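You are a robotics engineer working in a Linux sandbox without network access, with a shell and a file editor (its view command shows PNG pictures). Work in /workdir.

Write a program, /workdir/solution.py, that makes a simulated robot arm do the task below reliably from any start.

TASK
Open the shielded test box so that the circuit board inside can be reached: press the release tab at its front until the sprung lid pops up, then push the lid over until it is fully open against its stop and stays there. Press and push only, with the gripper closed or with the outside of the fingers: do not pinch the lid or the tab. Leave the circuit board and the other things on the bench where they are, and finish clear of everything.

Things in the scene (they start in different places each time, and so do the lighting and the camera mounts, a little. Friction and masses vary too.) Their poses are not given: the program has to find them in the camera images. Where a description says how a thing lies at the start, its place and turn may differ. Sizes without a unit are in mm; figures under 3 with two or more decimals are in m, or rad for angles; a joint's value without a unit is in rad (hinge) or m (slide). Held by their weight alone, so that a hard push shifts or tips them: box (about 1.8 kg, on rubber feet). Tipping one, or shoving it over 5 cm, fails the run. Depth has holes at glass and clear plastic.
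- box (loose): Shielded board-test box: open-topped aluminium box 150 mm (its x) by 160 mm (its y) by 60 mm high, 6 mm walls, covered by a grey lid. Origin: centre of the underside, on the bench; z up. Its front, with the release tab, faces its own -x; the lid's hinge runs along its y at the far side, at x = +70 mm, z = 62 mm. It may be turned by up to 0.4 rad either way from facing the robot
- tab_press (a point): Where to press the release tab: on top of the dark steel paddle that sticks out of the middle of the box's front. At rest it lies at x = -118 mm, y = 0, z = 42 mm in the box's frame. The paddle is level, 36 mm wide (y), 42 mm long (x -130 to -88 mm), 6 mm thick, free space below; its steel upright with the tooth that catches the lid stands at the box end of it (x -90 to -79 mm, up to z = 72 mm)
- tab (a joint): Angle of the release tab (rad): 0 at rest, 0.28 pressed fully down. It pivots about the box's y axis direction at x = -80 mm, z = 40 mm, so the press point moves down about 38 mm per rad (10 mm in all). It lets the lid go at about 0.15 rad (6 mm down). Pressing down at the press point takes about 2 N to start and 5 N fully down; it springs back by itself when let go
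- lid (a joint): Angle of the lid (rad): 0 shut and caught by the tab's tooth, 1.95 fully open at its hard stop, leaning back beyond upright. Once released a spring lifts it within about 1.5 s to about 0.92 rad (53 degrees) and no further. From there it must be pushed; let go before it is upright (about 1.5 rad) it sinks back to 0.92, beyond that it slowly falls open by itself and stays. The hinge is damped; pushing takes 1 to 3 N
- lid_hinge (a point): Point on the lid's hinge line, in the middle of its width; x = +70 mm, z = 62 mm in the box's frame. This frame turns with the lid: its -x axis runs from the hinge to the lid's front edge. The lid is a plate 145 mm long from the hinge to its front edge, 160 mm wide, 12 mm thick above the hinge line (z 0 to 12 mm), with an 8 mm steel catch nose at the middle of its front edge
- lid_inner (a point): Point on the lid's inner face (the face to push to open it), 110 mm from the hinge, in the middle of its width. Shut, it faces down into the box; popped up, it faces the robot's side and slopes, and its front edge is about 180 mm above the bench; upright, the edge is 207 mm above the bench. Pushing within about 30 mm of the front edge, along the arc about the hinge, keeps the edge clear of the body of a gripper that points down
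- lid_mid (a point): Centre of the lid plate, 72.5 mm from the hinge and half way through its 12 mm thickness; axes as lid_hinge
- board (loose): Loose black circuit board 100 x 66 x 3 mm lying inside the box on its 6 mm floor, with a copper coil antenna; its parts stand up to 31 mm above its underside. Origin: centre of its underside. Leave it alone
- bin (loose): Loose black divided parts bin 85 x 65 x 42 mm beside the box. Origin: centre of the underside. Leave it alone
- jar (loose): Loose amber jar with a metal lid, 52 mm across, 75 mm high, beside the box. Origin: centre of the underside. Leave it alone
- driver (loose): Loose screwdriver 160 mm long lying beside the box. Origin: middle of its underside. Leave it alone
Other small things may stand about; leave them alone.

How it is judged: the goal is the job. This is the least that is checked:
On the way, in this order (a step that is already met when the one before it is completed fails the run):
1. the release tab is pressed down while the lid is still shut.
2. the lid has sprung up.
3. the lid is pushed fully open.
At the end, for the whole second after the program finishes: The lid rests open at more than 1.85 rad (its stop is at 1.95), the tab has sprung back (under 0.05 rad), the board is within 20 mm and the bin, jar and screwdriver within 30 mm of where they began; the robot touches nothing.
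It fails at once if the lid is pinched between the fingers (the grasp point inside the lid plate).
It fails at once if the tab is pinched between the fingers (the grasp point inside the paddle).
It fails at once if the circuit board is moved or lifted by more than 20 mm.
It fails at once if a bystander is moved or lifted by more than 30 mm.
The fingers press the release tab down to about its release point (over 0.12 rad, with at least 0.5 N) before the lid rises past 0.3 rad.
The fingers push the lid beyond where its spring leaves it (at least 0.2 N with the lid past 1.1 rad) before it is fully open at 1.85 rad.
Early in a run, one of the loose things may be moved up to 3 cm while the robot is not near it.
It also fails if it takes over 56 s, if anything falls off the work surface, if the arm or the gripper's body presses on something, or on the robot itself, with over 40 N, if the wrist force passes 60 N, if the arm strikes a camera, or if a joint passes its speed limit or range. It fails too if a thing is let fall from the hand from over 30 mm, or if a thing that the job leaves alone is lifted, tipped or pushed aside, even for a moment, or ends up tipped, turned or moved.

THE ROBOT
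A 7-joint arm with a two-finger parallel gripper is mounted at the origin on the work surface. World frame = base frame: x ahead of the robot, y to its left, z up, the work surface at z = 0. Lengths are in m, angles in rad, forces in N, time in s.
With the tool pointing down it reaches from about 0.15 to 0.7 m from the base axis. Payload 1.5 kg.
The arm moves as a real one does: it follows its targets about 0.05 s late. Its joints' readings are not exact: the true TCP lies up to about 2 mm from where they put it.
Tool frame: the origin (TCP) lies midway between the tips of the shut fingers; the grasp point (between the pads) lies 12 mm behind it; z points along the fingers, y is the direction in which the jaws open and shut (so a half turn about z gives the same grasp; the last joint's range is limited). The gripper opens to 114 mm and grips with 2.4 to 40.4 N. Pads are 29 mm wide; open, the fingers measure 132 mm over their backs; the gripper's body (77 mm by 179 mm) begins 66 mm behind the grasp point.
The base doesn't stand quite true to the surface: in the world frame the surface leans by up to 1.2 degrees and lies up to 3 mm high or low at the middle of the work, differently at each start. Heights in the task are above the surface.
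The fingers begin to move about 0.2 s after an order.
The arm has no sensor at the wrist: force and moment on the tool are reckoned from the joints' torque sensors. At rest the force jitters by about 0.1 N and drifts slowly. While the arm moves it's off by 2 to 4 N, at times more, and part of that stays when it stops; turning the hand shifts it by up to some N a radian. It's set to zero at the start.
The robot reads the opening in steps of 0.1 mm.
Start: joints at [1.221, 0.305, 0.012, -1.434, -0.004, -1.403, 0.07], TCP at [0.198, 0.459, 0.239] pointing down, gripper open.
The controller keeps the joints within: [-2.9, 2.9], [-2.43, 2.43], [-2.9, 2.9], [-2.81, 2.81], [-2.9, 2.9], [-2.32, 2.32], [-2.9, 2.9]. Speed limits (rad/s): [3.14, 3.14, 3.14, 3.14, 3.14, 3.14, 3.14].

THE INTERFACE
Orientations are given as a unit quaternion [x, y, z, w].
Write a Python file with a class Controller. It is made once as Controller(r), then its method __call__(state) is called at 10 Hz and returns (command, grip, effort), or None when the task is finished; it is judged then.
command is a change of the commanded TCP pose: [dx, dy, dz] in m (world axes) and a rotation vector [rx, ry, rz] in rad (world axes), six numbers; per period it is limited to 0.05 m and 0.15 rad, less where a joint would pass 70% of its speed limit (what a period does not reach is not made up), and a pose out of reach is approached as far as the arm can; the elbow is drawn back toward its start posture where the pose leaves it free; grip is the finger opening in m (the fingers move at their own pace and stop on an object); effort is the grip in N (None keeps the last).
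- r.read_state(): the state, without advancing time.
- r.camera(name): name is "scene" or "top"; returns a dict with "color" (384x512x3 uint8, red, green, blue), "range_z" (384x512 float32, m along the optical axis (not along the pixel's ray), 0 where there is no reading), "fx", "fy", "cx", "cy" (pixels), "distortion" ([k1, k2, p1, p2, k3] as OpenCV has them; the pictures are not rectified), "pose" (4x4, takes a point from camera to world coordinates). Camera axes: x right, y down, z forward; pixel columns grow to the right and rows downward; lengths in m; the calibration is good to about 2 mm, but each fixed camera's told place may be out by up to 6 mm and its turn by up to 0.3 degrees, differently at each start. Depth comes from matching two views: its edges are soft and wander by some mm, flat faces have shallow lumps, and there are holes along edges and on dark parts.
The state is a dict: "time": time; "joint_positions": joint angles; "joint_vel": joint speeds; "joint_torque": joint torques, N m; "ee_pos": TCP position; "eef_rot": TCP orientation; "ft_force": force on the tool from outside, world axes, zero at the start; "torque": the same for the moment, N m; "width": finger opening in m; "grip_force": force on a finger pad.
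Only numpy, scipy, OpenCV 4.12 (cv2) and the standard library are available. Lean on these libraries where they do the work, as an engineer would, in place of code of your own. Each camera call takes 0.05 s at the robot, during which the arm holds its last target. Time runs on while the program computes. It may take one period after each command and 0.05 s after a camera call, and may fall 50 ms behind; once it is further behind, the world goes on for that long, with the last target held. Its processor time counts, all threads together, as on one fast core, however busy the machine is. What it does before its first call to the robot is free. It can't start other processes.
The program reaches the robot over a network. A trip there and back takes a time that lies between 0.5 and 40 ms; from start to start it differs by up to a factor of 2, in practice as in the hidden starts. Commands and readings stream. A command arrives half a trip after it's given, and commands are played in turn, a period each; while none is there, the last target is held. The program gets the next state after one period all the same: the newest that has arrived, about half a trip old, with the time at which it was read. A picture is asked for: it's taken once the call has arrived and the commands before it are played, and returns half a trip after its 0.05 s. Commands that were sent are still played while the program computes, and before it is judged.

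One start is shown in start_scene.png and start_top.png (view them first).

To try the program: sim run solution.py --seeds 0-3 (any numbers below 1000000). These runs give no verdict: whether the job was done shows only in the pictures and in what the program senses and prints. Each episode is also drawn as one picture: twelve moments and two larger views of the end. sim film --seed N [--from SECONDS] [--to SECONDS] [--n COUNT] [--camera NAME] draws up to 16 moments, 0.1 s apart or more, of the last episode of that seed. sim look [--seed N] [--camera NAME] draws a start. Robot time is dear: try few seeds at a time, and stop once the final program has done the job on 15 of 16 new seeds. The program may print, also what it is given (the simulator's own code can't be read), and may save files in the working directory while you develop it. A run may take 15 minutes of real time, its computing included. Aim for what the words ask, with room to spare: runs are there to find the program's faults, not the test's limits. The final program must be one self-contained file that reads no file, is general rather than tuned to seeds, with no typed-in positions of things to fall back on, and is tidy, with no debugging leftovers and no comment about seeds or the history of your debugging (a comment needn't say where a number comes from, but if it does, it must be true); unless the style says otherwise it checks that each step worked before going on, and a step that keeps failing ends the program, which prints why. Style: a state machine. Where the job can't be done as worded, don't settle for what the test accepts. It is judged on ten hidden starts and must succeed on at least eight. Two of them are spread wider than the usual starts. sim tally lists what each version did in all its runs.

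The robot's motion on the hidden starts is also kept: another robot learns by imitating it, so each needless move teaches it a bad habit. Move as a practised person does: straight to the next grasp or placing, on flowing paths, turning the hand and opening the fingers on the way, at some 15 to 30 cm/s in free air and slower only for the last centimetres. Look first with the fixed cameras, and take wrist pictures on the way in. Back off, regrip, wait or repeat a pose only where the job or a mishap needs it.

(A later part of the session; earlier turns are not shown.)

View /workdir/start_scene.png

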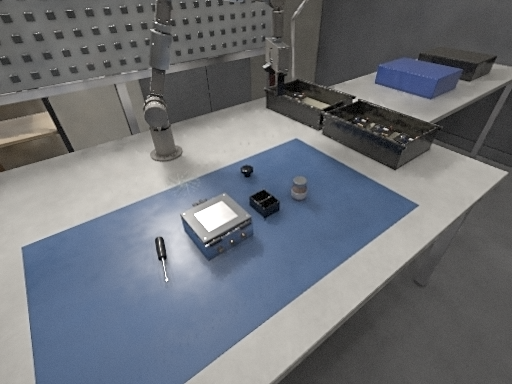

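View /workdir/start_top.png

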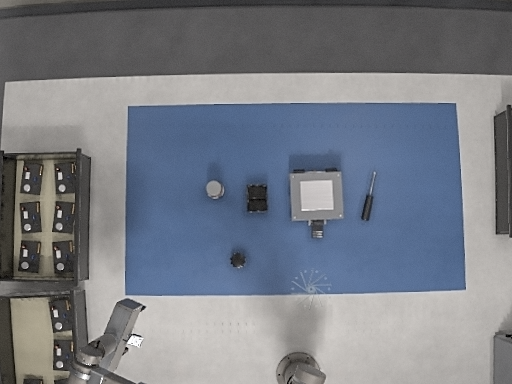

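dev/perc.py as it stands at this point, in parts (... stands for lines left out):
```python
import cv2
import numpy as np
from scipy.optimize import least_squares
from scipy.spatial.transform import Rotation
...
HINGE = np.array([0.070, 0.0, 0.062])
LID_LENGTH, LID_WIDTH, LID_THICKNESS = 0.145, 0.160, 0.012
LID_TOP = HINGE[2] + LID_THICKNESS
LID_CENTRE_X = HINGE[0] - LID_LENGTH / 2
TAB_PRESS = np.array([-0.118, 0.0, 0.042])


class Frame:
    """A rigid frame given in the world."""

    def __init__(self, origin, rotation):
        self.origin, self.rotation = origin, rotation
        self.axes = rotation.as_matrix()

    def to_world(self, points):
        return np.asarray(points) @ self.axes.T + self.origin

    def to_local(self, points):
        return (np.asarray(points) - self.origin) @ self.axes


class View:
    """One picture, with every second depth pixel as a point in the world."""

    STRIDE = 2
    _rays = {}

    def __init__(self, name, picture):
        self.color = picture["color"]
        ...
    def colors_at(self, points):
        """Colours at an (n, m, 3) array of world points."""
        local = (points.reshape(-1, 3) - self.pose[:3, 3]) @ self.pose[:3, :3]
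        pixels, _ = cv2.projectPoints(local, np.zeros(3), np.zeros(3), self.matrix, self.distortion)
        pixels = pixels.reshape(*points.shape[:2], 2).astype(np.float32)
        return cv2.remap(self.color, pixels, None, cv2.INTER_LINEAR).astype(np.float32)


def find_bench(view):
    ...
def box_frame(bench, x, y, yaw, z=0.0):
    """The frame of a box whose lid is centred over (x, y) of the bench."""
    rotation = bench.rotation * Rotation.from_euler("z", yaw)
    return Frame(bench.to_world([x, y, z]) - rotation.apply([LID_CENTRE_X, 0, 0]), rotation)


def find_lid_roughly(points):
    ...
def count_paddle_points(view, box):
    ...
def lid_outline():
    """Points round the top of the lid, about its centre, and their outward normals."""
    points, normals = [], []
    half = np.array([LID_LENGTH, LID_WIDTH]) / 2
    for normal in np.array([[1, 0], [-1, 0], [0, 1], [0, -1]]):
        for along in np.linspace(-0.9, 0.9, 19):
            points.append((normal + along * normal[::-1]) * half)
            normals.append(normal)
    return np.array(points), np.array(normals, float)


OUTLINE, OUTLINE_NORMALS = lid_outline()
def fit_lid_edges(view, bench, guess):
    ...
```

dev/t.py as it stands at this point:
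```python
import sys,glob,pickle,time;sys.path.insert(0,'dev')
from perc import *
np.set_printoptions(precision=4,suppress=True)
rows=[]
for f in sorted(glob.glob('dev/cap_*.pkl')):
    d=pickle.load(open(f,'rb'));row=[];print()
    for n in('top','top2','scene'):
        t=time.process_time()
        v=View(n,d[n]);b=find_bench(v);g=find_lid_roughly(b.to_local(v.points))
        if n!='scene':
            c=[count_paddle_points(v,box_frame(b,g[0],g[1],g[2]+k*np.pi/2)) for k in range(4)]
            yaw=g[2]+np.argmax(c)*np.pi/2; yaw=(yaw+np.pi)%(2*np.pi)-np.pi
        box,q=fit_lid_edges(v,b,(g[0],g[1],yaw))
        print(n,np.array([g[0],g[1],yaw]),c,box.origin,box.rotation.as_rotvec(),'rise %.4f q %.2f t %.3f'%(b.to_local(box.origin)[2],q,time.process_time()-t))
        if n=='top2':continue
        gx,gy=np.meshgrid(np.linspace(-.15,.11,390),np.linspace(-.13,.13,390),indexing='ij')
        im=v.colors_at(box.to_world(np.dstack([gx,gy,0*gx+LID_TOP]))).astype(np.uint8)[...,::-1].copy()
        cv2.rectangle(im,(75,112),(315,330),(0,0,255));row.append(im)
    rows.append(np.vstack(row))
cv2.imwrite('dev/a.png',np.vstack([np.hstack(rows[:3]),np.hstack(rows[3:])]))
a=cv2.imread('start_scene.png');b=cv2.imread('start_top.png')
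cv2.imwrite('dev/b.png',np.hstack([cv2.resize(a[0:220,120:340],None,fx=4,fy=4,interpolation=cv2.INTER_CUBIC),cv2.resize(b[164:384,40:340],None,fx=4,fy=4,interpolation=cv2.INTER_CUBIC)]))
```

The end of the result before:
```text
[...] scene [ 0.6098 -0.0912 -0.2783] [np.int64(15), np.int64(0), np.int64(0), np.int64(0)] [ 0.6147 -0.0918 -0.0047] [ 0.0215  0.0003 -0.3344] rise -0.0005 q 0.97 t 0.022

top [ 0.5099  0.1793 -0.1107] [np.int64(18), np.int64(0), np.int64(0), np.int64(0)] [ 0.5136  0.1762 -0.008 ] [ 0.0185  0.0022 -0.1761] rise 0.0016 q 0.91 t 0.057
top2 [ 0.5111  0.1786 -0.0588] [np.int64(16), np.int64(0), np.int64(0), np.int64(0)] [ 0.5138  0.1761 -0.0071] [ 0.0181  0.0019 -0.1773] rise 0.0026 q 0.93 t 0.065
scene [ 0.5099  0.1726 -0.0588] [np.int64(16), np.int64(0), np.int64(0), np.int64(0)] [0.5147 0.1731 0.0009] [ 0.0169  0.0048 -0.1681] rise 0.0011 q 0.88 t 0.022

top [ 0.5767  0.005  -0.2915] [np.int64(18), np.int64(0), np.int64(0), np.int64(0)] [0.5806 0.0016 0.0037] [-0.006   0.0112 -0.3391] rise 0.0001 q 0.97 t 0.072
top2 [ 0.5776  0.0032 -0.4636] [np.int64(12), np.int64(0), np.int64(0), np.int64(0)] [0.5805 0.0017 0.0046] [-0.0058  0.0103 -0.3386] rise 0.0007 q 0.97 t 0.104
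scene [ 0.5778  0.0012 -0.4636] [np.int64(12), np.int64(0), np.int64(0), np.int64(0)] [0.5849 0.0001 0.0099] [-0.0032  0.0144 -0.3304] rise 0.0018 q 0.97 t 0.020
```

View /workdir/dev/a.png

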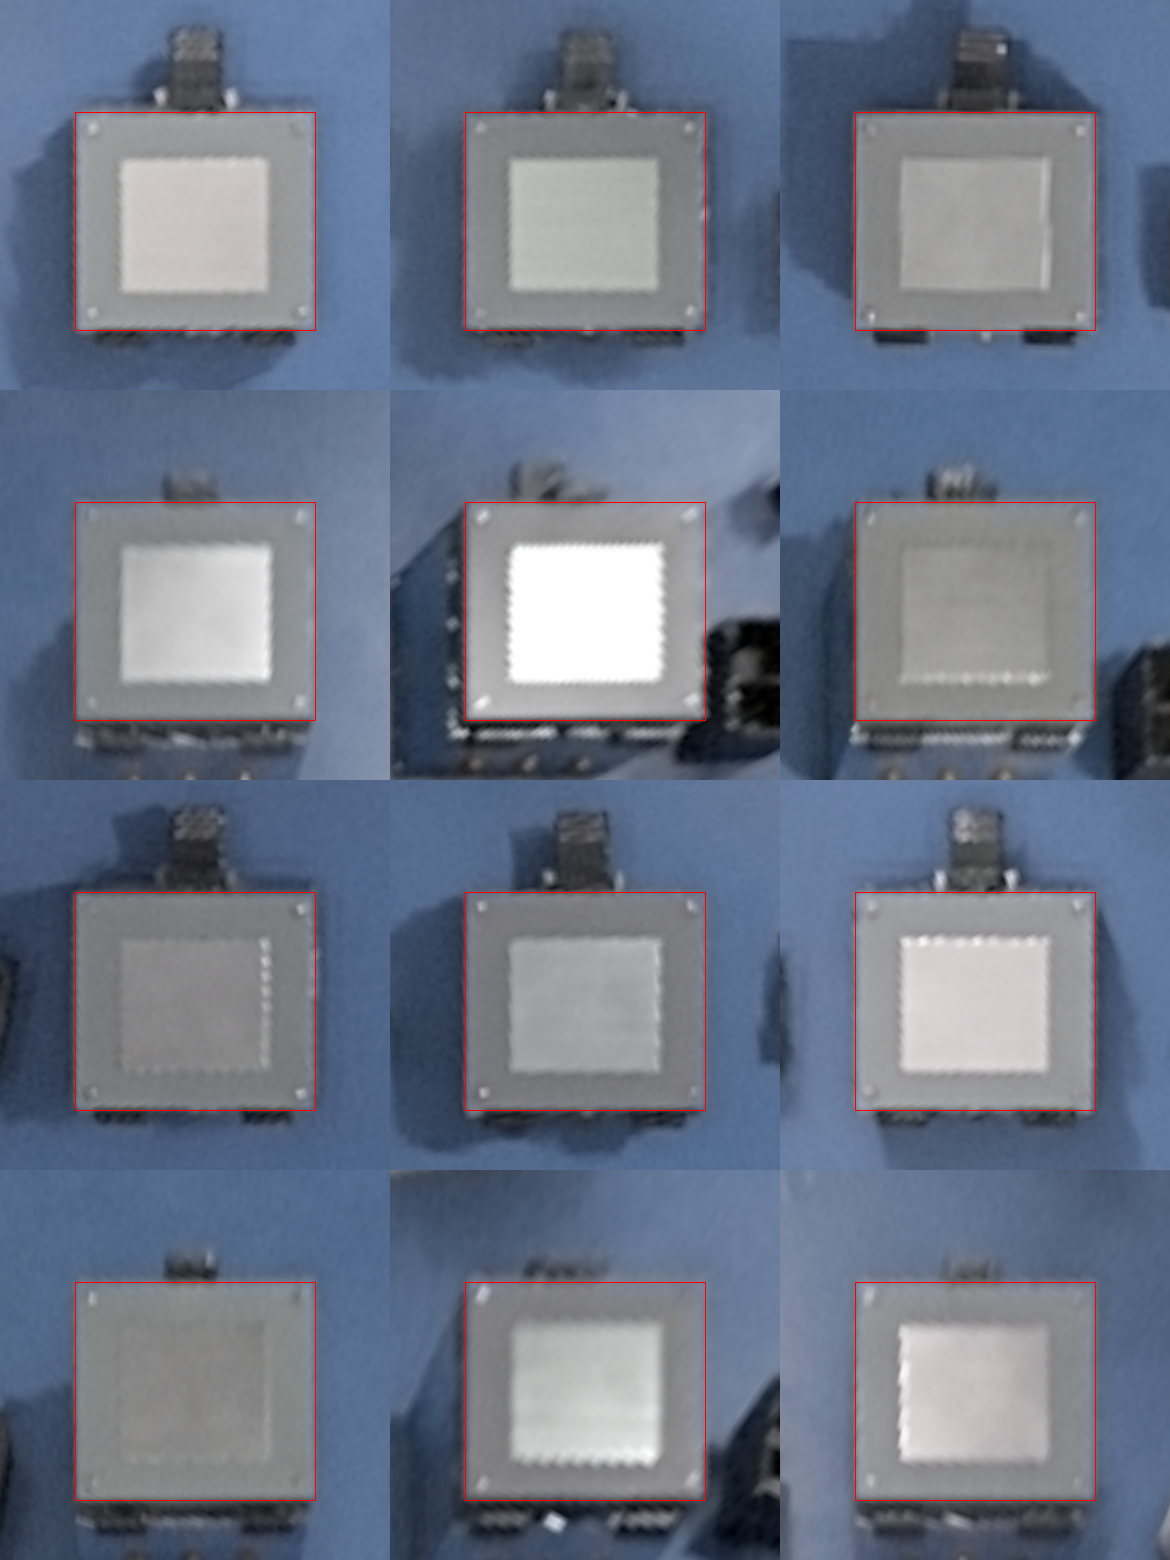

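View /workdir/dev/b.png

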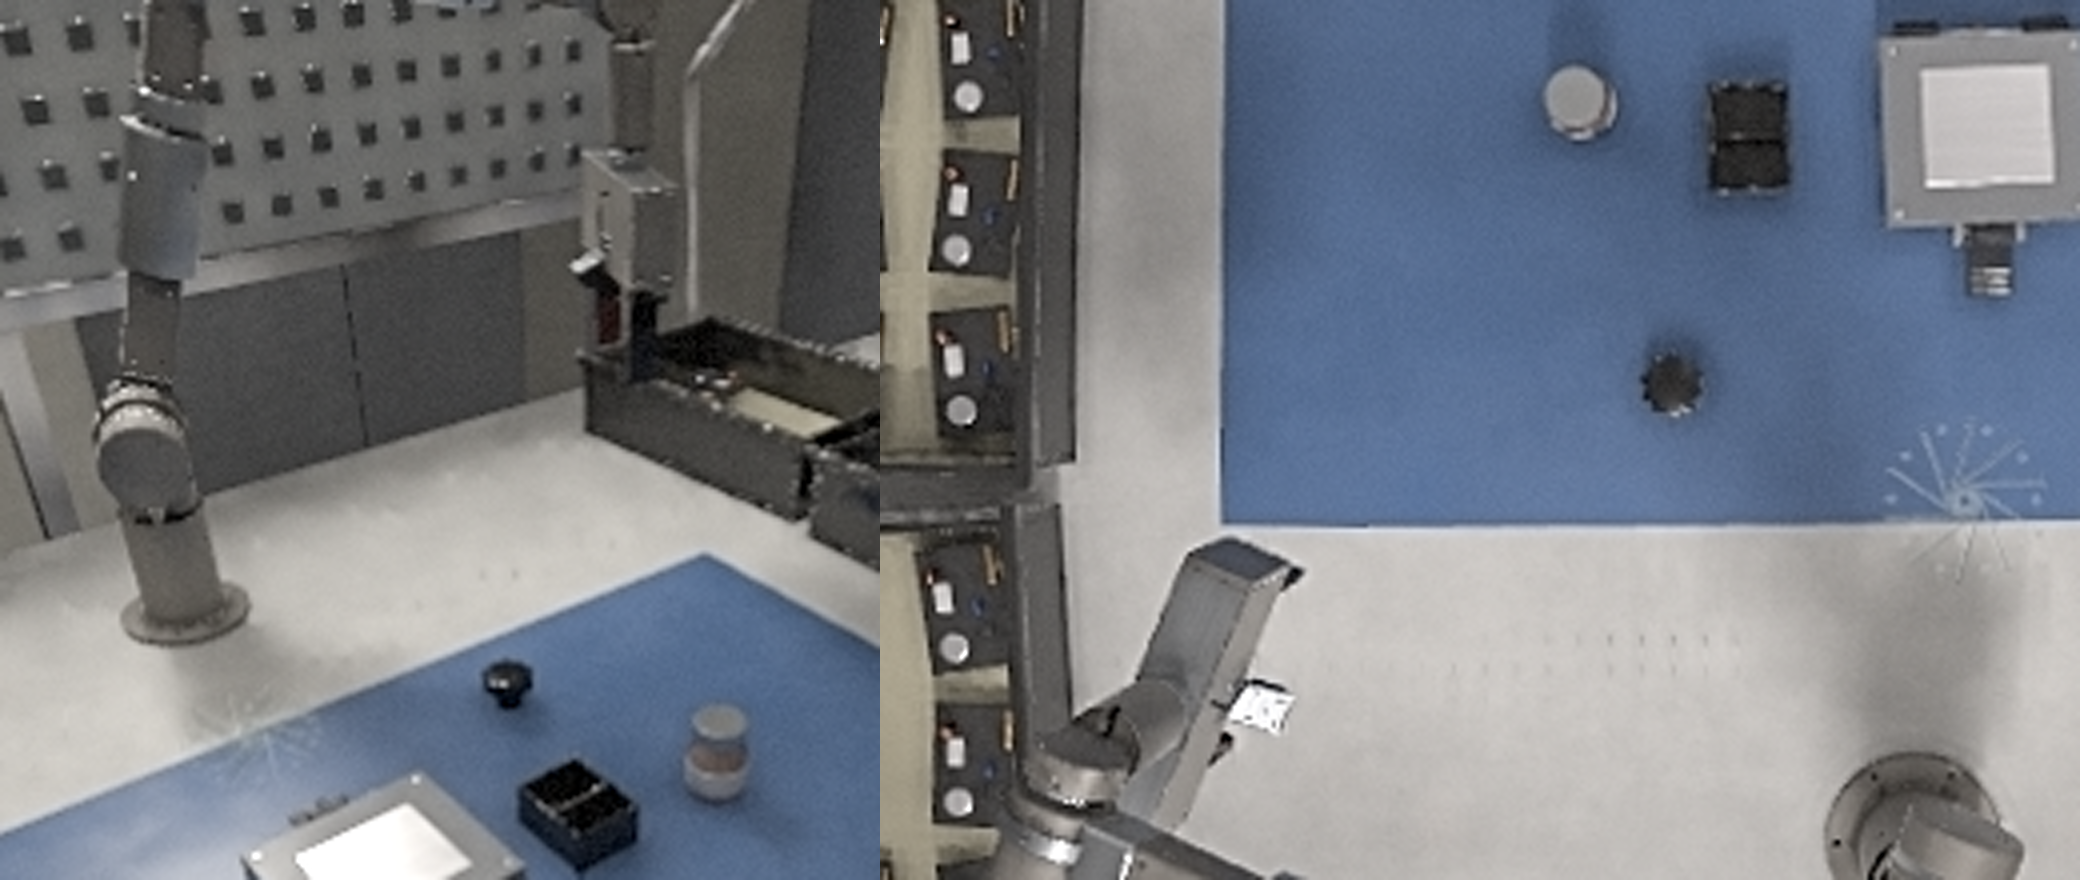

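```bash
cd /workdir; cat > solution.py <<'E'
"""Open the shielded test box: press its release tab, then push the sprung lid over to its stop.

The box is found with the two fixed cameras. The shut fingers do both jobs, with the hand leaning
back toward the robot so that its body stays out of the lid's swing. Units: m, rad, N, s.
"""
from enum import Enum, auto

import cv2
import numpy as np
from scipy.interpolate import BPoly, CubicSpline
from scipy.optimize import least_squares
from scipy.spatial.transform import Rotation, Slerp

cv2.setNumThreads(1)

PERIOD = 0.1

# The box, in its own frame.
HINGE = np.array([0.070, 0.0, 0.062])
LID_LENGTH, LID_WIDTH, LID_THICKNESS = 0.145, 0.160, 0.012
LID_TOP = HINGE[2] + LID_THICKNESS
LID_CENTRE_X = HINGE[0] - LID_LENGTH / 2
TAB_PRESS = np.array([-0.118, 0.0, 0.042])
TAB_TRAVEL = 0.010
LID_STOP = 1.95


# ---------------------------------------------------------------- seeing

class Frame:
    """A rigid frame given in the world."""

    def __init__(self, origin, rotation):
        self.origin, self.rotation = origin, rotation
        self.axes = rotation.as_matrix()

    def to_world(self, points):
        return np.asarray(points) @ self.axes.T + self.origin

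    def to_local(self, points):
        return (np.asarray(points) - self.origin) @ self.axes


class View:
    """One picture, with every second depth pixel as a point in the world."""

    STRIDE = 2
    _rays = {}

    def __init__(self, name, picture):
        self.color = picture["color"]
        self.pose = np.asarray(picture["pose"])
        self.distortion = np.asarray(picture["distortion"])
        self.matrix = np.array([[picture["fx"], 0, picture["cx"]],
                                [0, picture["fy"], picture["cy"]],
                                [0, 0, 1]])
        depth = picture["range_z"]
        if name not in self._rays:
            rows, cols = np.mgrid[:depth.shape[0]:self.STRIDE, :depth.shape[1]:self.STRIDE]
            pixels = np.stack([cols, rows], -1).reshape(-1, 1, 2).astype(float)
            flat = cv2.undistortPoints(pixels, self.matrix, self.distortion)
            self._rays[name] = cv2.convertPointsToHomogeneous(flat).reshape(-1, 3)
        depth = depth[::self.STRIDE, ::self.STRIDE].ravel()
        seen = depth > 0
        local = self._rays[name][seen] * depth[seen, None]
        self.points = local @ self.pose[:3, :3].T + self.pose[:3, 3]

    def colors_at(self, points):
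        """Colours at an (n, m, 3) array of world points."""
        local = (points.reshape(-1, 3) - self.pose[:3, 3]) @ self.pose[:3, :3]
        pixels, _ = cv2.projectPoints(local, np.zeros(3), np.zeros(3), self.matrix, self.distortion)
        pixels = pixels.reshape(*points.shape[:2], 2).astype(np.float32)
        return cv2.remap(self.color, pixels, None, cv2.INTER_LINEAR).astype(np.float32)


def find_bench(view):
    """The work surface, as a frame whose z is its normal."""
    x, y, z = view.points.T
    points = view.points[(x > 0.15) & (np.hypot(x, y) < 0.8) & (np.abs(z) < 0.03)][::3]
    design = np.column_stack([points[:, :2], np.ones(len(points))])
    inliers = np.ones(len(points), bool)
    for band in (0.012, 0.008, 0.006, 0.006):
        plane = np.linalg.lstsq(design[inliers], points[inliers, 2], rcond=None)[0]
        inliers = np.abs(design @ plane - points[:, 2]) < band
    return Frame(np.array([0.0, 0.0, plane[2]]), Rotation.from_rotvec([plane[1], -plane[0], 0.0]))


def box_frame(bench, x, y, yaw, rise=0.0):
    """The frame of a box whose lid is centred over (x, y) of the bench."""
    rotation = bench.rotation * Rotation.from_euler("z", yaw)
    return Frame(bench.to_world([x, y, rise]) - rotation.apply([LID_CENTRE_X, 0, 0]), rotation)


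def find_lid_patch(points):
    """Rough (x, y, yaw) of the lid-sized patch at lid height among bench-frame points, or None."""
    cell, corner, shape = 0.004, np.array([0.1, -0.7]), (200, 350)
    level = points[np.abs(points[:, 2] - LID_TOP) < 0.012, :2]
    cells = np.round((level - corner) / cell).astype(int)
    cells = cells[np.all((cells >= 0) & (cells < shape), axis=1)]
    grid = np.zeros(shape, np.uint8)
    grid[cells[:, 0], cells[:, 1]] = 1
    grid = cv2.morphologyEx(grid, cv2.MORPH_CLOSE, np.ones((5, 5), np.uint8))
    wider_than_jar = cv2.getStructuringElement(cv2.MORPH_ELLIPSE, (19, 19))
    cores = cv2.morphologyEx(grid, cv2.MORPH_OPEN, wider_than_jar)
    _, _, stats, centroids = cv2.connectedComponentsWithStats(cores)
    misfit = np.abs(stats[:, cv2.CC_STAT_AREA] * cell ** 2 / (LID_LENGTH * LID_WIDTH) - 1)
    if misfit.min() > 0.3:
        return None
    centre = corner + cell * centroids[misfit.argmin(), ::-1]

    # Of the turns that leave the front toward the robot, take the one whose outline holds most of the patch.
    offsets = corner + cell * np.argwhere(grid) - centre
    offsets = offsets[np.linalg.norm(offsets, axis=1) < 0.12]
    yaws = np.arctan2(centre[1], centre[0]) + np.linspace(-0.9, 0.9, 61)
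    along = np.abs(offsets @ [np.cos(yaws), np.sin(yaws)])
    across = np.abs(offsets @ [-np.sin(yaws), np.cos(yaws)])
    depth_inside = np.minimum(LID_LENGTH / 2 - along, LID_WIDTH / 2 - across)
    return np.array([*centre, yaws[np.clip(depth_inside, -cell, cell).sum(axis=0).argmax()]])


def lid_outline():
    """Points round the top of the lid, about its centre, and their outward normals."""
    normals = np.repeat([[1.0, 0.0], [-1.0, 0.0], [0.0, 1.0], [0.0, -1.0]], 15, axis=0)
    along = np.tile(np.linspace(-0.9, 0.9, 15), 4)[:, None]
    return (normals + along * normals[:, ::-1]) * [LID_LENGTH / 2, LID_WIDTH / 2], normals


def find_box(view):
    """The frame of the shut box as this view has it, or None: found in depth, refined on colour edges."""
    bench = find_bench(view)
    points = bench.to_local(view.points)
    pose = find_lid_patch(points)
    if pose is None:
        return None
    on_lid = np.all(np.abs(points - [*pose[:2], LID_TOP]) < [0.045, 0.045, 0.015], axis=1)
    rise = np.median(points[on_lid, 2]) - LID_TOP

    outline, normals = lid_outline()
    jacobian = np.column_stack([normals, outline[:, 0] * normals[:, 1] - outline[:, 1] * normals[:, 0]])
    for reach in (0.016, 0.008):
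        steps = np.arange(-reach, reach + 0.0005, 0.001)
        probes = outline[:, None] + steps[:, None] * normals[:, None] + [LID_CENTRE_X, 0]
        probes = np.dstack([probes, np.full(probes.shape[:2], LID_TOP)])
        colors = view.colors_at(box_frame(bench, *pose, rise).to_world(probes))
        contrast = np.linalg.norm(colors[:, 4:] - colors[:, :-4], axis=2)
        edges = steps[2:-2][contrast.argmax(axis=1)]
        fit = least_squares(lambda shift: jacobian @ shift - edges, np.zeros(3), lambda _: jacobian.copy(),
                            loss="soft_l1", f_scale=0.001, x_scale=[0.01, 0.01, 0.1], max_nfev=15)
        pose[:2] += Rotation.from_euler("z", pose[2]).apply([*fit.x[:2], 0])[:2]
        pose[2] += fit.x[2]
    if np.mean(np.abs(fit.fun) < 0.003) < 0.55:
        return None
    return box_frame(bench, *pose, rise)


def find_lid_angle(view, box):
    """The lid's angle from the points on its outer face, or None if the face is not seen."""
    x, y, z = (box.to_local(view.points) - HINGE).T
    radius = np.hypot(x, z)
    near = (np.abs(y) < 0.07) & (radius > 0.06) & (radius < 0.135) & (z > -0.005)
    angles = np.arctan2(z[near], -x[near]) - np.arcsin(LID_THICKNESS / radius[near])
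    candidates = np.arange(-0.04, LID_STOP + 0.1, 0.02)
    agree = np.abs(angles - candidates[:, None]) < 0.05
    best = agree[agree.sum(axis=1).argmax()]
    return float(np.median(angles[best])) if best.sum() >= 25 else None


# ---------------------------------------------------------------- moving

def hand_rotation(box, lean):
    """Fingers down, jaws across the box, and the hand leaning back from the box by `lean`."""
    return box.rotation * Rotation.from_euler("xy", [np.pi, -lean])


def on_arc(angle, radius):
    """The box-frame point at `radius` from the hinge and `angle` up from the shut lid."""
    return HINGE + radius * np.array([-np.cos(angle), 0.0, np.sin(angle)])


def bezier(*controls):
    return BPoly(np.array(controls)[:, None], [0, 1])(np.linspace(0, 1, 60))


class Arm:
    """Moves a reference pose along paths at a smoothly changing speed, and turns that into commands."""

    ACCELERATION = 0.6

    def __init__(self, state):
        self.position = np.array(state["ee_pos"])
        self.rotation = Rotation.from_quat(state["eef_rot"])
        self.speed = 0.0
        self.remaining = 0.0

    def follow(self, points, rotation, top_speed, end_speed=0.0):
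        self.points = np.asarray(points)
        self.marks = np.r_[0, np.cumsum(np.linalg.norm(np.diff(self.points, axis=0), axis=1))]
        self.turn = Slerp([0, 1], Rotation.concatenate([self.rotation, rotation]))
        self.remaining = self.marks[-1]
        self.top_speed, self.end_speed = top_speed, end_speed

    @property
    def arrived(self):
        return self.remaining <= 0

    def step(self):
        change = self.ACCELERATION * PERIOD
        braking = np.sqrt(change ** 2 / 4 + self.end_speed ** 2 + 2 * self.ACCELERATION * self.remaining) - change / 2
        self.speed = min(self.speed + change, self.top_speed, max(braking, self.end_speed, 0.01))
        self.remaining = max(self.remaining - self.speed * PERIOD, 0.0)
        done = self.marks[-1] - self.remaining
        position = np.array([np.interp(done, self.marks, axis) for axis in self.points.T])
        rotation = self.turn(done / self.marks[-1])
        command = np.r_[position - self.position, (rotation * self.rotation.inv()).as_rotvec()]
        self.position, self.rotation = position, rotation
        return command
E
cat > dev/t.py <<'E'
import sys,glob,pickle,time;sys.path.insert(0,'.')
from solution import *
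np.set_printoptions(precision=4,suppress=True)
for f in sorted(glob.glob('dev/cap_*.pkl')):
    d=pickle.load(open(f,'rb'));print()
    for n in('top','top2','scene'):
        t=time.process_time()
        v=View(n,d[n]);box=find_box(v);t=time.process_time()-t
        b=find_bench(v)
        print(n,find_lid_patch(b.to_local(v.points)),box.origin,box.rotation.as_rotvec(),'%.3f %.3f'%(t,find_lid_angle(v,box)))
E
OMP_NUM_THREADS=1 OPENBLAS_NUM_THREADS=1 python3 dev/t.py
cp solution.py dev/base.py
cat > dev/exp1.py <<'E'

import pickle
np.set_printoptions(precision=1,suppress=True,linewidth=200)
class Controller:
    def __init__(s,r): s.r=r; s.g=s.run(); s.pics={}
    def look(s,n,key=None):
        p=s.r.camera(n)
        if key: s.pics[key]=p
        return View(n,p)
    def __call__(s,st):
        s.st=st
        c=next(s.g,None)
        if c is None:
            pickle.dump((s.pics,s.sb.origin,s.sb.rotation.as_quat()),open('/workdir/dev/exp1.pkl','wb')); return None
        b=s.box
        print('%5.2f'%st['time'],s.tag,'ref',b.to_local(s.arm.position)*1e3,'at',b.to_local(st['ee_pos'])*1e3,'F',st['ft_force']@b.axes,'w%.0f'%(st['width']*1e3),s.note); s.note=''
        return c,0.0,20.
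    def go(s,tag,pts,lean,v,ve=0):
        s.tag=tag; s.arm.follow(pts,hand_rotation(s.box,lean),v,ve)
        while not s.arm.arrived: yield s.arm.step()
    def run(s):
        s.note=''
        a=find_box(s.look('top')); s.sb=find_box(s.look('scene'))
        s.box=b=Frame((a.origin+s.sb.origin)/2,Rotation.concatenate([a.rotation,s.sb.rotation]).mean())
        s.arm=arm=Arm(s.st); W=b.to_world
        T=TAB_PRESS
        yield from s.go('appr',bezier(arm.position,W(T+[-.02,0,.2]),W(T+[0,0,.06])),.25,.28)
        for i in range(3): yield np.zeros(6)
        n=find_box(s.look('scene','hover')); print('moved',(n.origin-s.sb.origin)*1e3)
        s.look('top','hovertop')
        s.box=b=Frame(b.origin+n.origin-s.sb.origin,n.rotation*s.sb.rotation.inv()*b.rotation); s.sb=n;W=b.to_world
        yield from s.go('down',[arm.position,W(T+[0,0,.016])],.25,.1,.02)
        f0=s.st['ft_force'][2]
        for c in s.go('press',[arm.position,W(T+[0,0,-.02])],.25,.02):
            if s.st['ft_force'][2]-f0>9: break
            yield c
        s.tag='hold'
        for i in range(8):
            s.note='lid %s'%find_lid_angle(s.look('scene','h%d'%i),s.sb); yield np.zeros(6)
        arm.speed=0
        yield from s.go('up',bezier(arm.position,W(T+[0,0,.08]),W(on_arc(.55,.135))),.6,.2)
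        s.note='lid %s'%find_lid_angle(s.look('scene','stage'),s.sb)
        for i,c in enumerate(s.go('push',[arm.position]+[W(on_arc(t,.12)) for t in np.linspace(.7,1.72,30)],.6,.1)):
            if i%3==2: s.note='lid %s'%find_lid_angle(s.look('scene','p%d'%i),s.sb)
            yield c
        for i in range(8):
            s.note='lid %s'%find_lid_angle(s.look('scene','e%d'%i),s.sb); yield np.zeros(6)
        yield from s.go('away',[arm.position,arm.position+b.axes@[-.08,0,.05]],.6,.2)
        s.note='lid %s'%find_lid_angle(s.look('scene','end'),s.sb); yield np.zeros(6)
E
cat dev/base.py dev/exp1.py > dev/run1.py; sim run dev/run1.py --seeds 0
```

```text

top [ 0.6044 -0.0286 -0.3772] [ 0.608  -0.0295  0.0092] [ 0.0135  0.0012 -0.3892] 0.031 -0.002
top2 [ 0.605  -0.0266 -0.3739] [ 0.608  -0.0296  0.0088] [ 0.0134  0.0027 -0.392 ] 0.025 -0.000
scene [ 0.6024 -0.0341 -0.4165] [ 0.6045 -0.0336  0.0101] [ 0.0154  0.0089 -0.392 ] 0.026 0.001

top [0.5602 0.0339 0.2705] [0.5614 0.0371 0.0037] [0.0074 0.0183 0.3547] 0.021 -0.002
top2 [0.558  0.034  0.3308] [0.5615 0.0369 0.002 ] [0.0071 0.0174 0.3554] 0.018 -0.005
scene [0.5641 0.0246 0.3435] [ 0.5702  0.0251 -0.0012] [0.0062 0.0158 0.3517] 0.018 0.000

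top [ 0.5927 -0.101   0.0713] [ 0.5902 -0.1019  0.0012] [ 0.0024 -0.0203  0.0672] 0.018 -0.002
top2 [ 0.5899 -0.1011  0.0702] [ 0.59   -0.1018  0.0015] [ 0.0023 -0.0214  0.0675] 0.017 -0.016
scene [ 0.5869 -0.1     0.0412] [ 0.5926 -0.0984 -0.0031] [ 0.0049 -0.0205  0.0628] 0.019 -0.001

top [ 0.618  -0.0956 -0.3334] [ 0.6222 -0.0925  0.0086] [ 0.0156 -0.0053 -0.3284] 0.020 -0.016
top2 [ 0.6193 -0.0976 -0.3664] [ 0.6223 -0.0928  0.0069] [ 0.015  -0.0041 -0.3265] 0.018 0.003
scene [ 0.6111 -0.0944 -0.3333] [ 0.6149 -0.0919 -0.0045] [ 0.0212  0.0005 -0.334 ] 0.018 0.001

top [ 0.5112  0.1762 -0.1781] [ 0.5138  0.1761 -0.0078] [ 0.0181  0.0028 -0.1729] 0.019 0.004
top2 [ 0.5115  0.1763 -0.1481] [ 0.5138  0.1761 -0.0068] [ 0.0182  0.0028 -0.1731] 0.018 0.002
scene [ 0.5103  0.1702 -0.1881] [0.5141 0.1733 0.0008] [ 0.0166  0.0052 -0.1687] 0.019 0.003

top [ 0.5762  0.004  -0.3531] [0.5807 0.0018 0.0036] [-0.0059  0.0115 -0.3391] 0.019 0.003
top2 [ 0.5772  0.0046 -0.382 ] [0.5805 0.0019 0.0043] [-0.0056  0.0105 -0.3381] 0.018 0.004
scene [ 0.5808 -0.0021 -0.3636] [ 0.5857 -0.0002  0.0103] [-0.0036  0.0147 -0.3359] 0.018 -0.005
seed 0: ran (12.84 s)
  peaks (forces smoothed over 0.04 s; joint_speed as a share of its limit): {'wrist_N': 13.86, 'joint_speed': 0.18}
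  printed:
     0.00 appr ref [-564.3  296.   218.8] at [-569.2  299.4  218.5] F [0. 0. 0.] w114 
     0.21 appr ref [-554.4  289.2  219.3] at [-568.6  298.4  219.3] F [-1.9 -0.6 -1.4] w114 
     0.31 appr ref [-539.6  278.9  220. ] at [-559.8  293.8  220.4] F [-2.  -0.3 -1. ] w114 
     0.41 appr ref [-519.9  265.2  220.7] at [-545.6  285.3  221.4] F [-1.3  0.1 -0.9] w107 
     0.51 appr ref [-496.9  249.3  221.4] at [-527.2  273.3  222.4] F [-1.7  0.3 -0.4] w96 
     0.61 appr ref [-473.9  233.4  221.8] at [-505.3  258.5  223.3] F [0.5 0.3 0.3] w85 
     0.71 appr ref [-450.8  217.5  221.9] at [-481.7  241.1  224.1] F [-0.5  0.6 -0.1] w74 
     0.81 appr ref [-427.8  201.6  221.7] at [-458.7  224.6  224.4] F [ 0.8 -0.3  0.1] w63 
     0.91 appr ref [-404.7  185.8  221.1] at [-435.6  209.   224.3] F [ 0.3 -0.6 -0.5] w51 
     1.01 appr ref [-381.6  170.   220.2] at [-412.2  193.8  223.9] F [ 1.1  0.4 -0.6] w40 
     1.11 appr ref [-358.5  154.2  218.7] at [-388.9  178.2  222.9] F [ 1.2  0.9 -1.9] w29 
     1.21 appr ref [-335.4  138.5  216.8] at [-365.9  162.4  221.7] F [ 2.   0.  -0.1] w17 
     1.31 appr ref [-312.3  122.8  214.3] at [-342.9  146.6  220. ] F [ 0.9  0.5 -0.7] w6 
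     1.41 appr ref [-289.3  107.3  211. ] at [-319.9  130.9  217.7] F [ 1.9  0.6 -0.1] w1 
     1.51 appr ref [-266.3   91.8  206.9] at [-297.1  115.3  215.9] F [ 2.7 -0.5  0.1] w0 
     1.61 appr ref [-243.4   76.6  201.8] at [-273.7   99.5  213.1] F [ 3.2 -1.  -0.7] w0 
     1.71 appr ref [-220.7   61.6  195.3] at [-250.9   84.2  208.6] F [ 3.  -0.7 -0.1] w0 
     1.81 appr ref [-198.2   46.9  187.2] at [-228.2   69.2  202.9] F [ 3.3 -1.1  0.4] w0 
     1.91 appr ref [-176.4   32.9  176.8] at [-205.8   54.4  195.5] F [ 3.1 -1.  -0.5] w0 
     2.01 appr ref [-155.6   19.9  163.3] at [-183.9   40.   186. ] F [ 2.2 -1.9  0.8] w0 
     2.11 appr ref [-137.4    9.1  145.7] at [-162.3   26.8  174.4] F [ 3.9 -0.5 -0.4] w0 
     2.21 appr ref [-126.2    3.   128.4] at [-142.5   14.5  158.9] F [ 1.5 -2.1  0.6] w0 
     2.31 appr ref [-120.6    0.6  114.1] at [-127.3    3.6  141.3] F [ 5.4 -3.   1.5] w0 
     2.41 appr ref [-118.5    0.1  104.8] at [-119.1   -1.4  125.5] F [ 3.1 -3.6  0.5] w0 
     2.51 appr ref [-118.    0.  102.] at [-115.7   -2.8  113.6] F [ 3.6 -3.9  0.8] w0 
     2.61 appr ref [-118.    0.  102.] at [-114.8   -1.3  107. ] F [ 4.1 -3.1  0.3] w0 
     2.71 appr ref [-118.    0.  102.] at [-115.     1.4  105.3] F [ 3.7 -3.7 -0.3] w0 
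     2.81 appr ref [-118.    0.  102.] at [-115.2    2.7  104.2] F [ 3.6 -3.6  0.2] w0 
    moved [ 0.7 -0.8  0.8]
     2.91 down ref [-118.8    0.7   91.6] at [-116.1    3.1  102.3] F [ 4.7 -3.   0.7] w0 
     3.12 down ref [-118.5    0.5   81.6] at [-114.8    3.2   99.1] F [ 4.  -2.6  1. ] w0 
     3.22 down ref [-118.3    0.3   71.7] at [-115.     2.6   89.6] F [ 3.7 -2.5  1.8] w0 
     3.32 down ref [-118.1    0.1   61.7] at [-114.8    2.2   79.3] F [ 3.  -2.7  1.4] w0 
     3.42 down ref [-118.   -0.   58.] at [-114.6    1.9   68.9] F [ 3.6 -3.1 -0.1] w0 
     3.52 press ref [-118.   -0.   56.] at [-115.3    1.6   61.4] F [ 2.6 -2.5  0.2] w0 
     3.62 press ref [-118.    0.   54.] at [-114.6    1.8   58.9] F [ 3.8 -4.  -0.9] w0 
     3.72 press ref [-118.   -0.   52.] at [-114.4    1.9   57.1] F [ 3.8 -2.9 -0.4] w0 
     3.82 press ref [-118.   -0.   50.] at [-114.4    1.9   55.1] F [ 4.9 -3.5  1. ] w0 
     3.92 press ref [-118.   -0.   48.] at [-114.5    1.9   53.1] F [ 3.2 -2.3  0.7] w0 
     4.02 press ref [-118.   -0.   46.] at [-114.5    1.9   51. ] F [ 2.4 -1.4  1.1] w0 
     4.12 press ref [-118.   -0.   44.] at [-114.5    1.8   49. ] F [ 4.4 -2.6  0.8] w0 
     4.22 press ref [-118.   -0.   42.] at [-114.5    1.8   47. ] F [ 4.5 -1.6  0.7] w0 
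     4.32 press ref [-118.   -0.   40.] at [-114.5    1.8   45. ] F [ 3.6 -2.5 -0.7] w0 
     4.42 press ref [-118.   -0.   38.] at [-114.5    1.8   42.9] F [ 3.  -2.6 -0.6] w0 
     4.52 press ref [-118.    0.   36.] at [-114.5    1.8   40.9] F [ 3.8 -3.5  1.7] w0 
     4.62 press ref [-118.   -0.   34.] at [-114.5    1.8   38.9] F [ 2.3 -3.2  1.1] w0 
     4.72 press ref [-118.   -0.   32.] at [-114.5    1.8   36.9] F [ 3.6 -2.5  1.7] w0 
     4.82 press ref [-118.   -0.   30.] at [-114.5    1.8   35.3] F [ 2.8 -3.1  2.8] w0 
     4.92 press ref [-118.    0.   28.] at [-114.5    1.8   33.3] F [ 2.8 -2.5  3. ] w0 
     5.02 press ref [-118.   -0.   26.] at [-114.4    1.8   31.3] F [ 1.7 -3.1  2.9] w0 
     5.12 press ref [-118.   -0.   24.] at [-114.3    1.8   29.3] F [ 2.3 -3.7  3.9] w0 
     5.22 press ref [-118.   -0.   22.] at [-114.     1.8   27.4] F [ 2.6 -4.   5.7] w0 
     5.32 hold ref [-118.   -0.   22.] at [-113.7    1.8   25.5] F [ 3.7 -2.6  3.3] w0 lid 0.3628437975771327
     5.47 hold ref [-118.   -0.   22.] at [-113.6    1.8   24.7] F [ 2.1 -3.4  7.6] w0 lid 0.5474412435689213
     5.62 hold ref [-118.   -0.   22.] at [-113.5    1.8   24.5] F [ 1.3 -3.8  8.9] w0 lid 0.6948913666934395
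     5.78 hold ref [-118.   -0.   22.] at [-113.5    1.8   24.3] F [ 1.2 -3.6  9.4] w0 lid 0.8077993422332409
     5.92 hold ref [-118.   -0.   22.] at [-113.5    1.8   24.1] F [ 1.2 -3.7 10. ] w0 lid 0.8828666455501162
     6.08 hold ref [-118.   -0.   22.] at [-113.5    1.8   24.1] F [-0.2 -3.4 12. ] w0 lid 0.8808588489875342
     6.23 hold ref [-118.   -0.   22.] at [-113.5    1.8   24. ] F [-0.2 -3.8 13.1] w0 lid 0.8804035298843963
     6.39 hold ref [-118.   -0.   22.] at [-113.5    1.8   24. ] F [-0.1 -3.7 13. ] w0 lid 0.8780895333804525
     6.54 up ref [-117.9   -0.    28. ] at [-113.5    1.8   24. ] F [-0.2 -3.6 13.1] w0 
     6.64 up ref [-117.4    0.    40. ] at [-113.7    1.7   25.4] F [ 3.2 -2.   3.7] w0 
     6.74 up ref [-115.2   -0.    57.8] at [-114.6    1.6   32.9] F [ 1.9 -2.6  1.6] w0 
     6.84 up ref [-110.4   -0.    77.2] at [-114.8    1.4   47.4] F [ 2.7 -2.9 -1.3] w0 
     6.94 up ref [-102.3    0.    95.5] at [-110.8    1.4   66.5] F [ 3.1 -3.8  0.6] w0 
     7.04 up ref [-90.2  -0.  111.4] at [-104.1    1.8   85.6] F [ 3.1 -2.8  2.2] w0 
     7.14 up ref [-74.2  -0.  123.3] at [-95.8   0.5 101. ] F [ 2.4 -2.4  0.3] w0 
     7.24 up ref [-59.1  -0.  129.5] at [-82.1   0.2 114.5] F [ 4.6 -2.1 -1.2] w0 
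     7.34 up ref [-48.9  -0.  131.9] at [-65.9   0.5 125.5] F [ 3.3 -3.   1.7] w0 
     7.44 up ref [-45.1  -0.  132.6] at [-53.4   0.4 129.8] F [ 3.5 -3.2  0.6] w0 
     7.54 push ref [-35.5  -0.  135.3] at [-45.6   0.4 132. ] F [ 2.7 -2.2  0.9] w0 lid 0.8825766067755245
     7.69 push ref [-25.9  -0.  138.1] at [-37.8   1.4 134.9] F [ 3.3 -2.3  1.2] w0 
     7.79 push ref [-18.    0.  143.6] at [-27.4   1.3 138.8] F [ 2.7 -2.3  1.5] w0 lid 0.8793799715385422
     7.95 push ref [-10.9   0.  150.6] at [-19.   -1.8 141.7] F [ 0.6 -3.9  1.3] w0 
     8.05 push ref [ -3.2  -0.  157.1] at [-11.5  -0.6 147.9] F [ 3.1 -2.3 -0.2] w0 
     8.15 push ref [  5.    0.  162.8] at [ -4.    0.4 154.8] F [ 2.7 -3.7 -0.3] w0 lid 1.0391037321908843
     8.30 push ref [ 13.6   0.  167.9] at [  3.4   2.7 161.7] F [ 1.4 -3.8  0.4] w0 
     8.40 push ref [ 22.6   0.  172.2] at [ 12.1   4.3 167.4] F [ 1.1 -2.1  0.2] w0 
     8.50 push ref [ 31.9   0.  175.8] at [ 21.4   4.  172.4] F [ 2.3 -1.   0.2] w0 lid 1.271300156389909
     8.66 push ref [ 41.5   0.  178.6] at [ 30.8   2.4 176.4] F [ 1.2 -3.4  0.6] w0 
     8.76 push ref [ 51.3  -0.  180.5] at [ 40.3   2.4 179.3] F [ 3.4 -2.8 -0.3] w0 
     8.86 push ref [ 61.3  -0.  181.7] at [ 50.4   2.2 181.8] F [ 2.8 -2.7  2.1] w0 lid 1.4982545367114215
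     9.01 push ref [ 71.2  -0.  182. ] at [ 60.5   0.8 183.6] F [ 1.3 -4.8  1.2] w0 
     9.11 push ref [ 81.2   0.  181.5] at [ 70.2   2.  184. ] F [ 2.7 -3.3  0.3] w0 
     9.21 push ref [ 87.6   0.  180.7] at [ 80.3   2.1 183.8] F [ 2.  -2.8  1.4] w0 lid 1.7215299606417296
     9.36 push ref [ 87.8   0.  180.7] at [ 89.3  -0.2 183.6] F [ 4.4 -0.9  0.8] w0 
     9.46 push ref [ 87.8   0.  180.7] at [ 92.3  -0.8 182.9] F [ 3.  -4.2  1.9] w0 lid 1.821974270507361
     9.62 push ref [ 87.8   0.  180.7] at [ 91.7   1.7 182.7] F [ 4.  -3.6  1.6] w0 lid 1.8715878955063001
     9.77 push ref [ 87.8   0.  180.7] at [ 91.    3.5 182.5] F [ 2.7 -4.5  1.8] w0 lid 1.9281618757353445
     9.93 push ref [ 87.8   0.  180.7] at [ 91.3   3.7 182.6] F [ 3.6 -3.9  3.7] w0 lid 1.9292658218984224
    10.07 push ref [ 87.8   0.  180.7] at [ 91.6   3.  182.5] F [ 2.8 -3.   1.9] w0 lid 1.9254007853638273
    10.22 push ref [ 87.8   0.  180.7] at [ 91.8   2.5 182.5] F [ 3.7 -2.9  1.7] w0 lid 1.9266484562331139
    10.38 push ref [ 87.8   0.  180.7] at [ 92.1   2.3 182.5] F [ 3.5 -3.2  2.4] w0 lid 1.9277337052633001
    10.53 push ref [ 87.8   0.  180.7] at [ 91.9   2.1 182.1] F [ 3.  -3.2  1.9] w0 lid 1.9272401428361157
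    10.69 away ref [ 81.9   0.  184.4] at [ 91.6   1.9 182.1] F [ 3.9 -2.5  2.3] w0 
    10.79 away ref [ 70.9   0.  191.3] at [ 88.3   0.6 183.3] F [ 3.3 -3.6  1.4] w0 
    10.89 away ref [ 54.8   0.  201.3] at [ 80.1  -1.4 189. ] F [ 3.8 -3.5  0.9] w0 
    10.99 away ref [ 37.8   0.  211.9] at [ 66.2  -0.3 198.3] F [ 4.  -2.1  0.6] w0 
    11.09 away ref [ 22.7   0.  221.4] at [ 49.2   1.9 209.5] F [ 3.5 -3.5  1.8] w0 
    11.19 away ref [ 12.7   0.  227.6] at [ 32.7   4.2 220.1] F [ 3.  -2.1  1.2] w0 
    11.29 away ref [  7.8   0.  230.7] at [ 20.5   3.6 228.5] F [ 3.1 -3.6  1.7] w0 
    11.39 away ref [  7.8   0.  230.7] at [ 13.3   3.1 232.8] F [ 4.1 -1.9  1.8] w0 lid 1.9300440535164838
seed 0 drawn, picture: /workdir/pics/film_7_0.png
1 run
```

View /workdir/pics/film_7_0.png

```bash
cd /workdir; sim film --seed 0 --from 4.3 --to 9.6 --n 12 --camera x; sim film --seed 0 --from 4.3 --to 9.6 --n 12; cat > dev/t2.py <<'E'
import pickle,cv2,numpy as np
p,o,q=pickle.load(open('dev/exp1.pkl','rb'))
print(p.keys())
ims=[cv2.resize(p[k]['color'][90:290,130:330,::-1],None,fx=3,fy=3,interpolation=cv2.INTER_CUBIC) for k in ['hover','h0','h7','stage','p8','e7']]
cv2.imwrite('dev/a.png',np.vstack([np.hstack(ims[:3]),np.hstack(ims[3:])]))
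E
python3 dev/t2.py
```

View /workdir/dev/a.png

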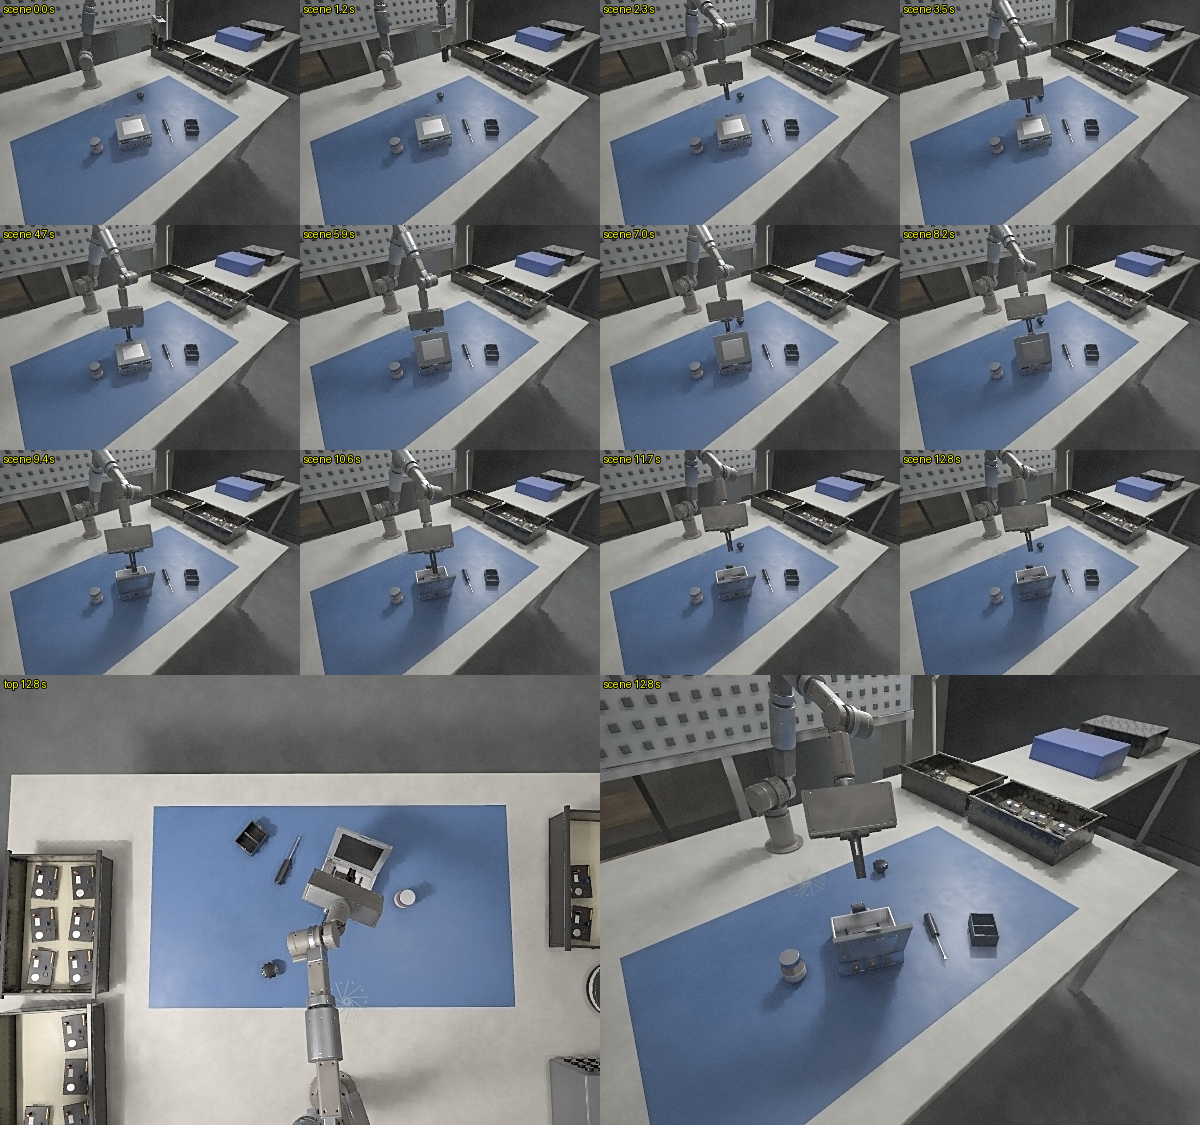

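```text
picture: /workdir/pics/part_0_0.png
dict_keys(['hover', 'hovertop', 'h0', 'h1', 'h2', 'h3', 'h4', 'h5', 'h6', 'h7', 'stage', 'p2', 'p5', 'p8', 'p11', 'p14', 'e0', 'e1', 'e2', 'e3', 'e4', 'e5', 'e6', 'e7', 'end'])
refused: cameras: scene, top
```

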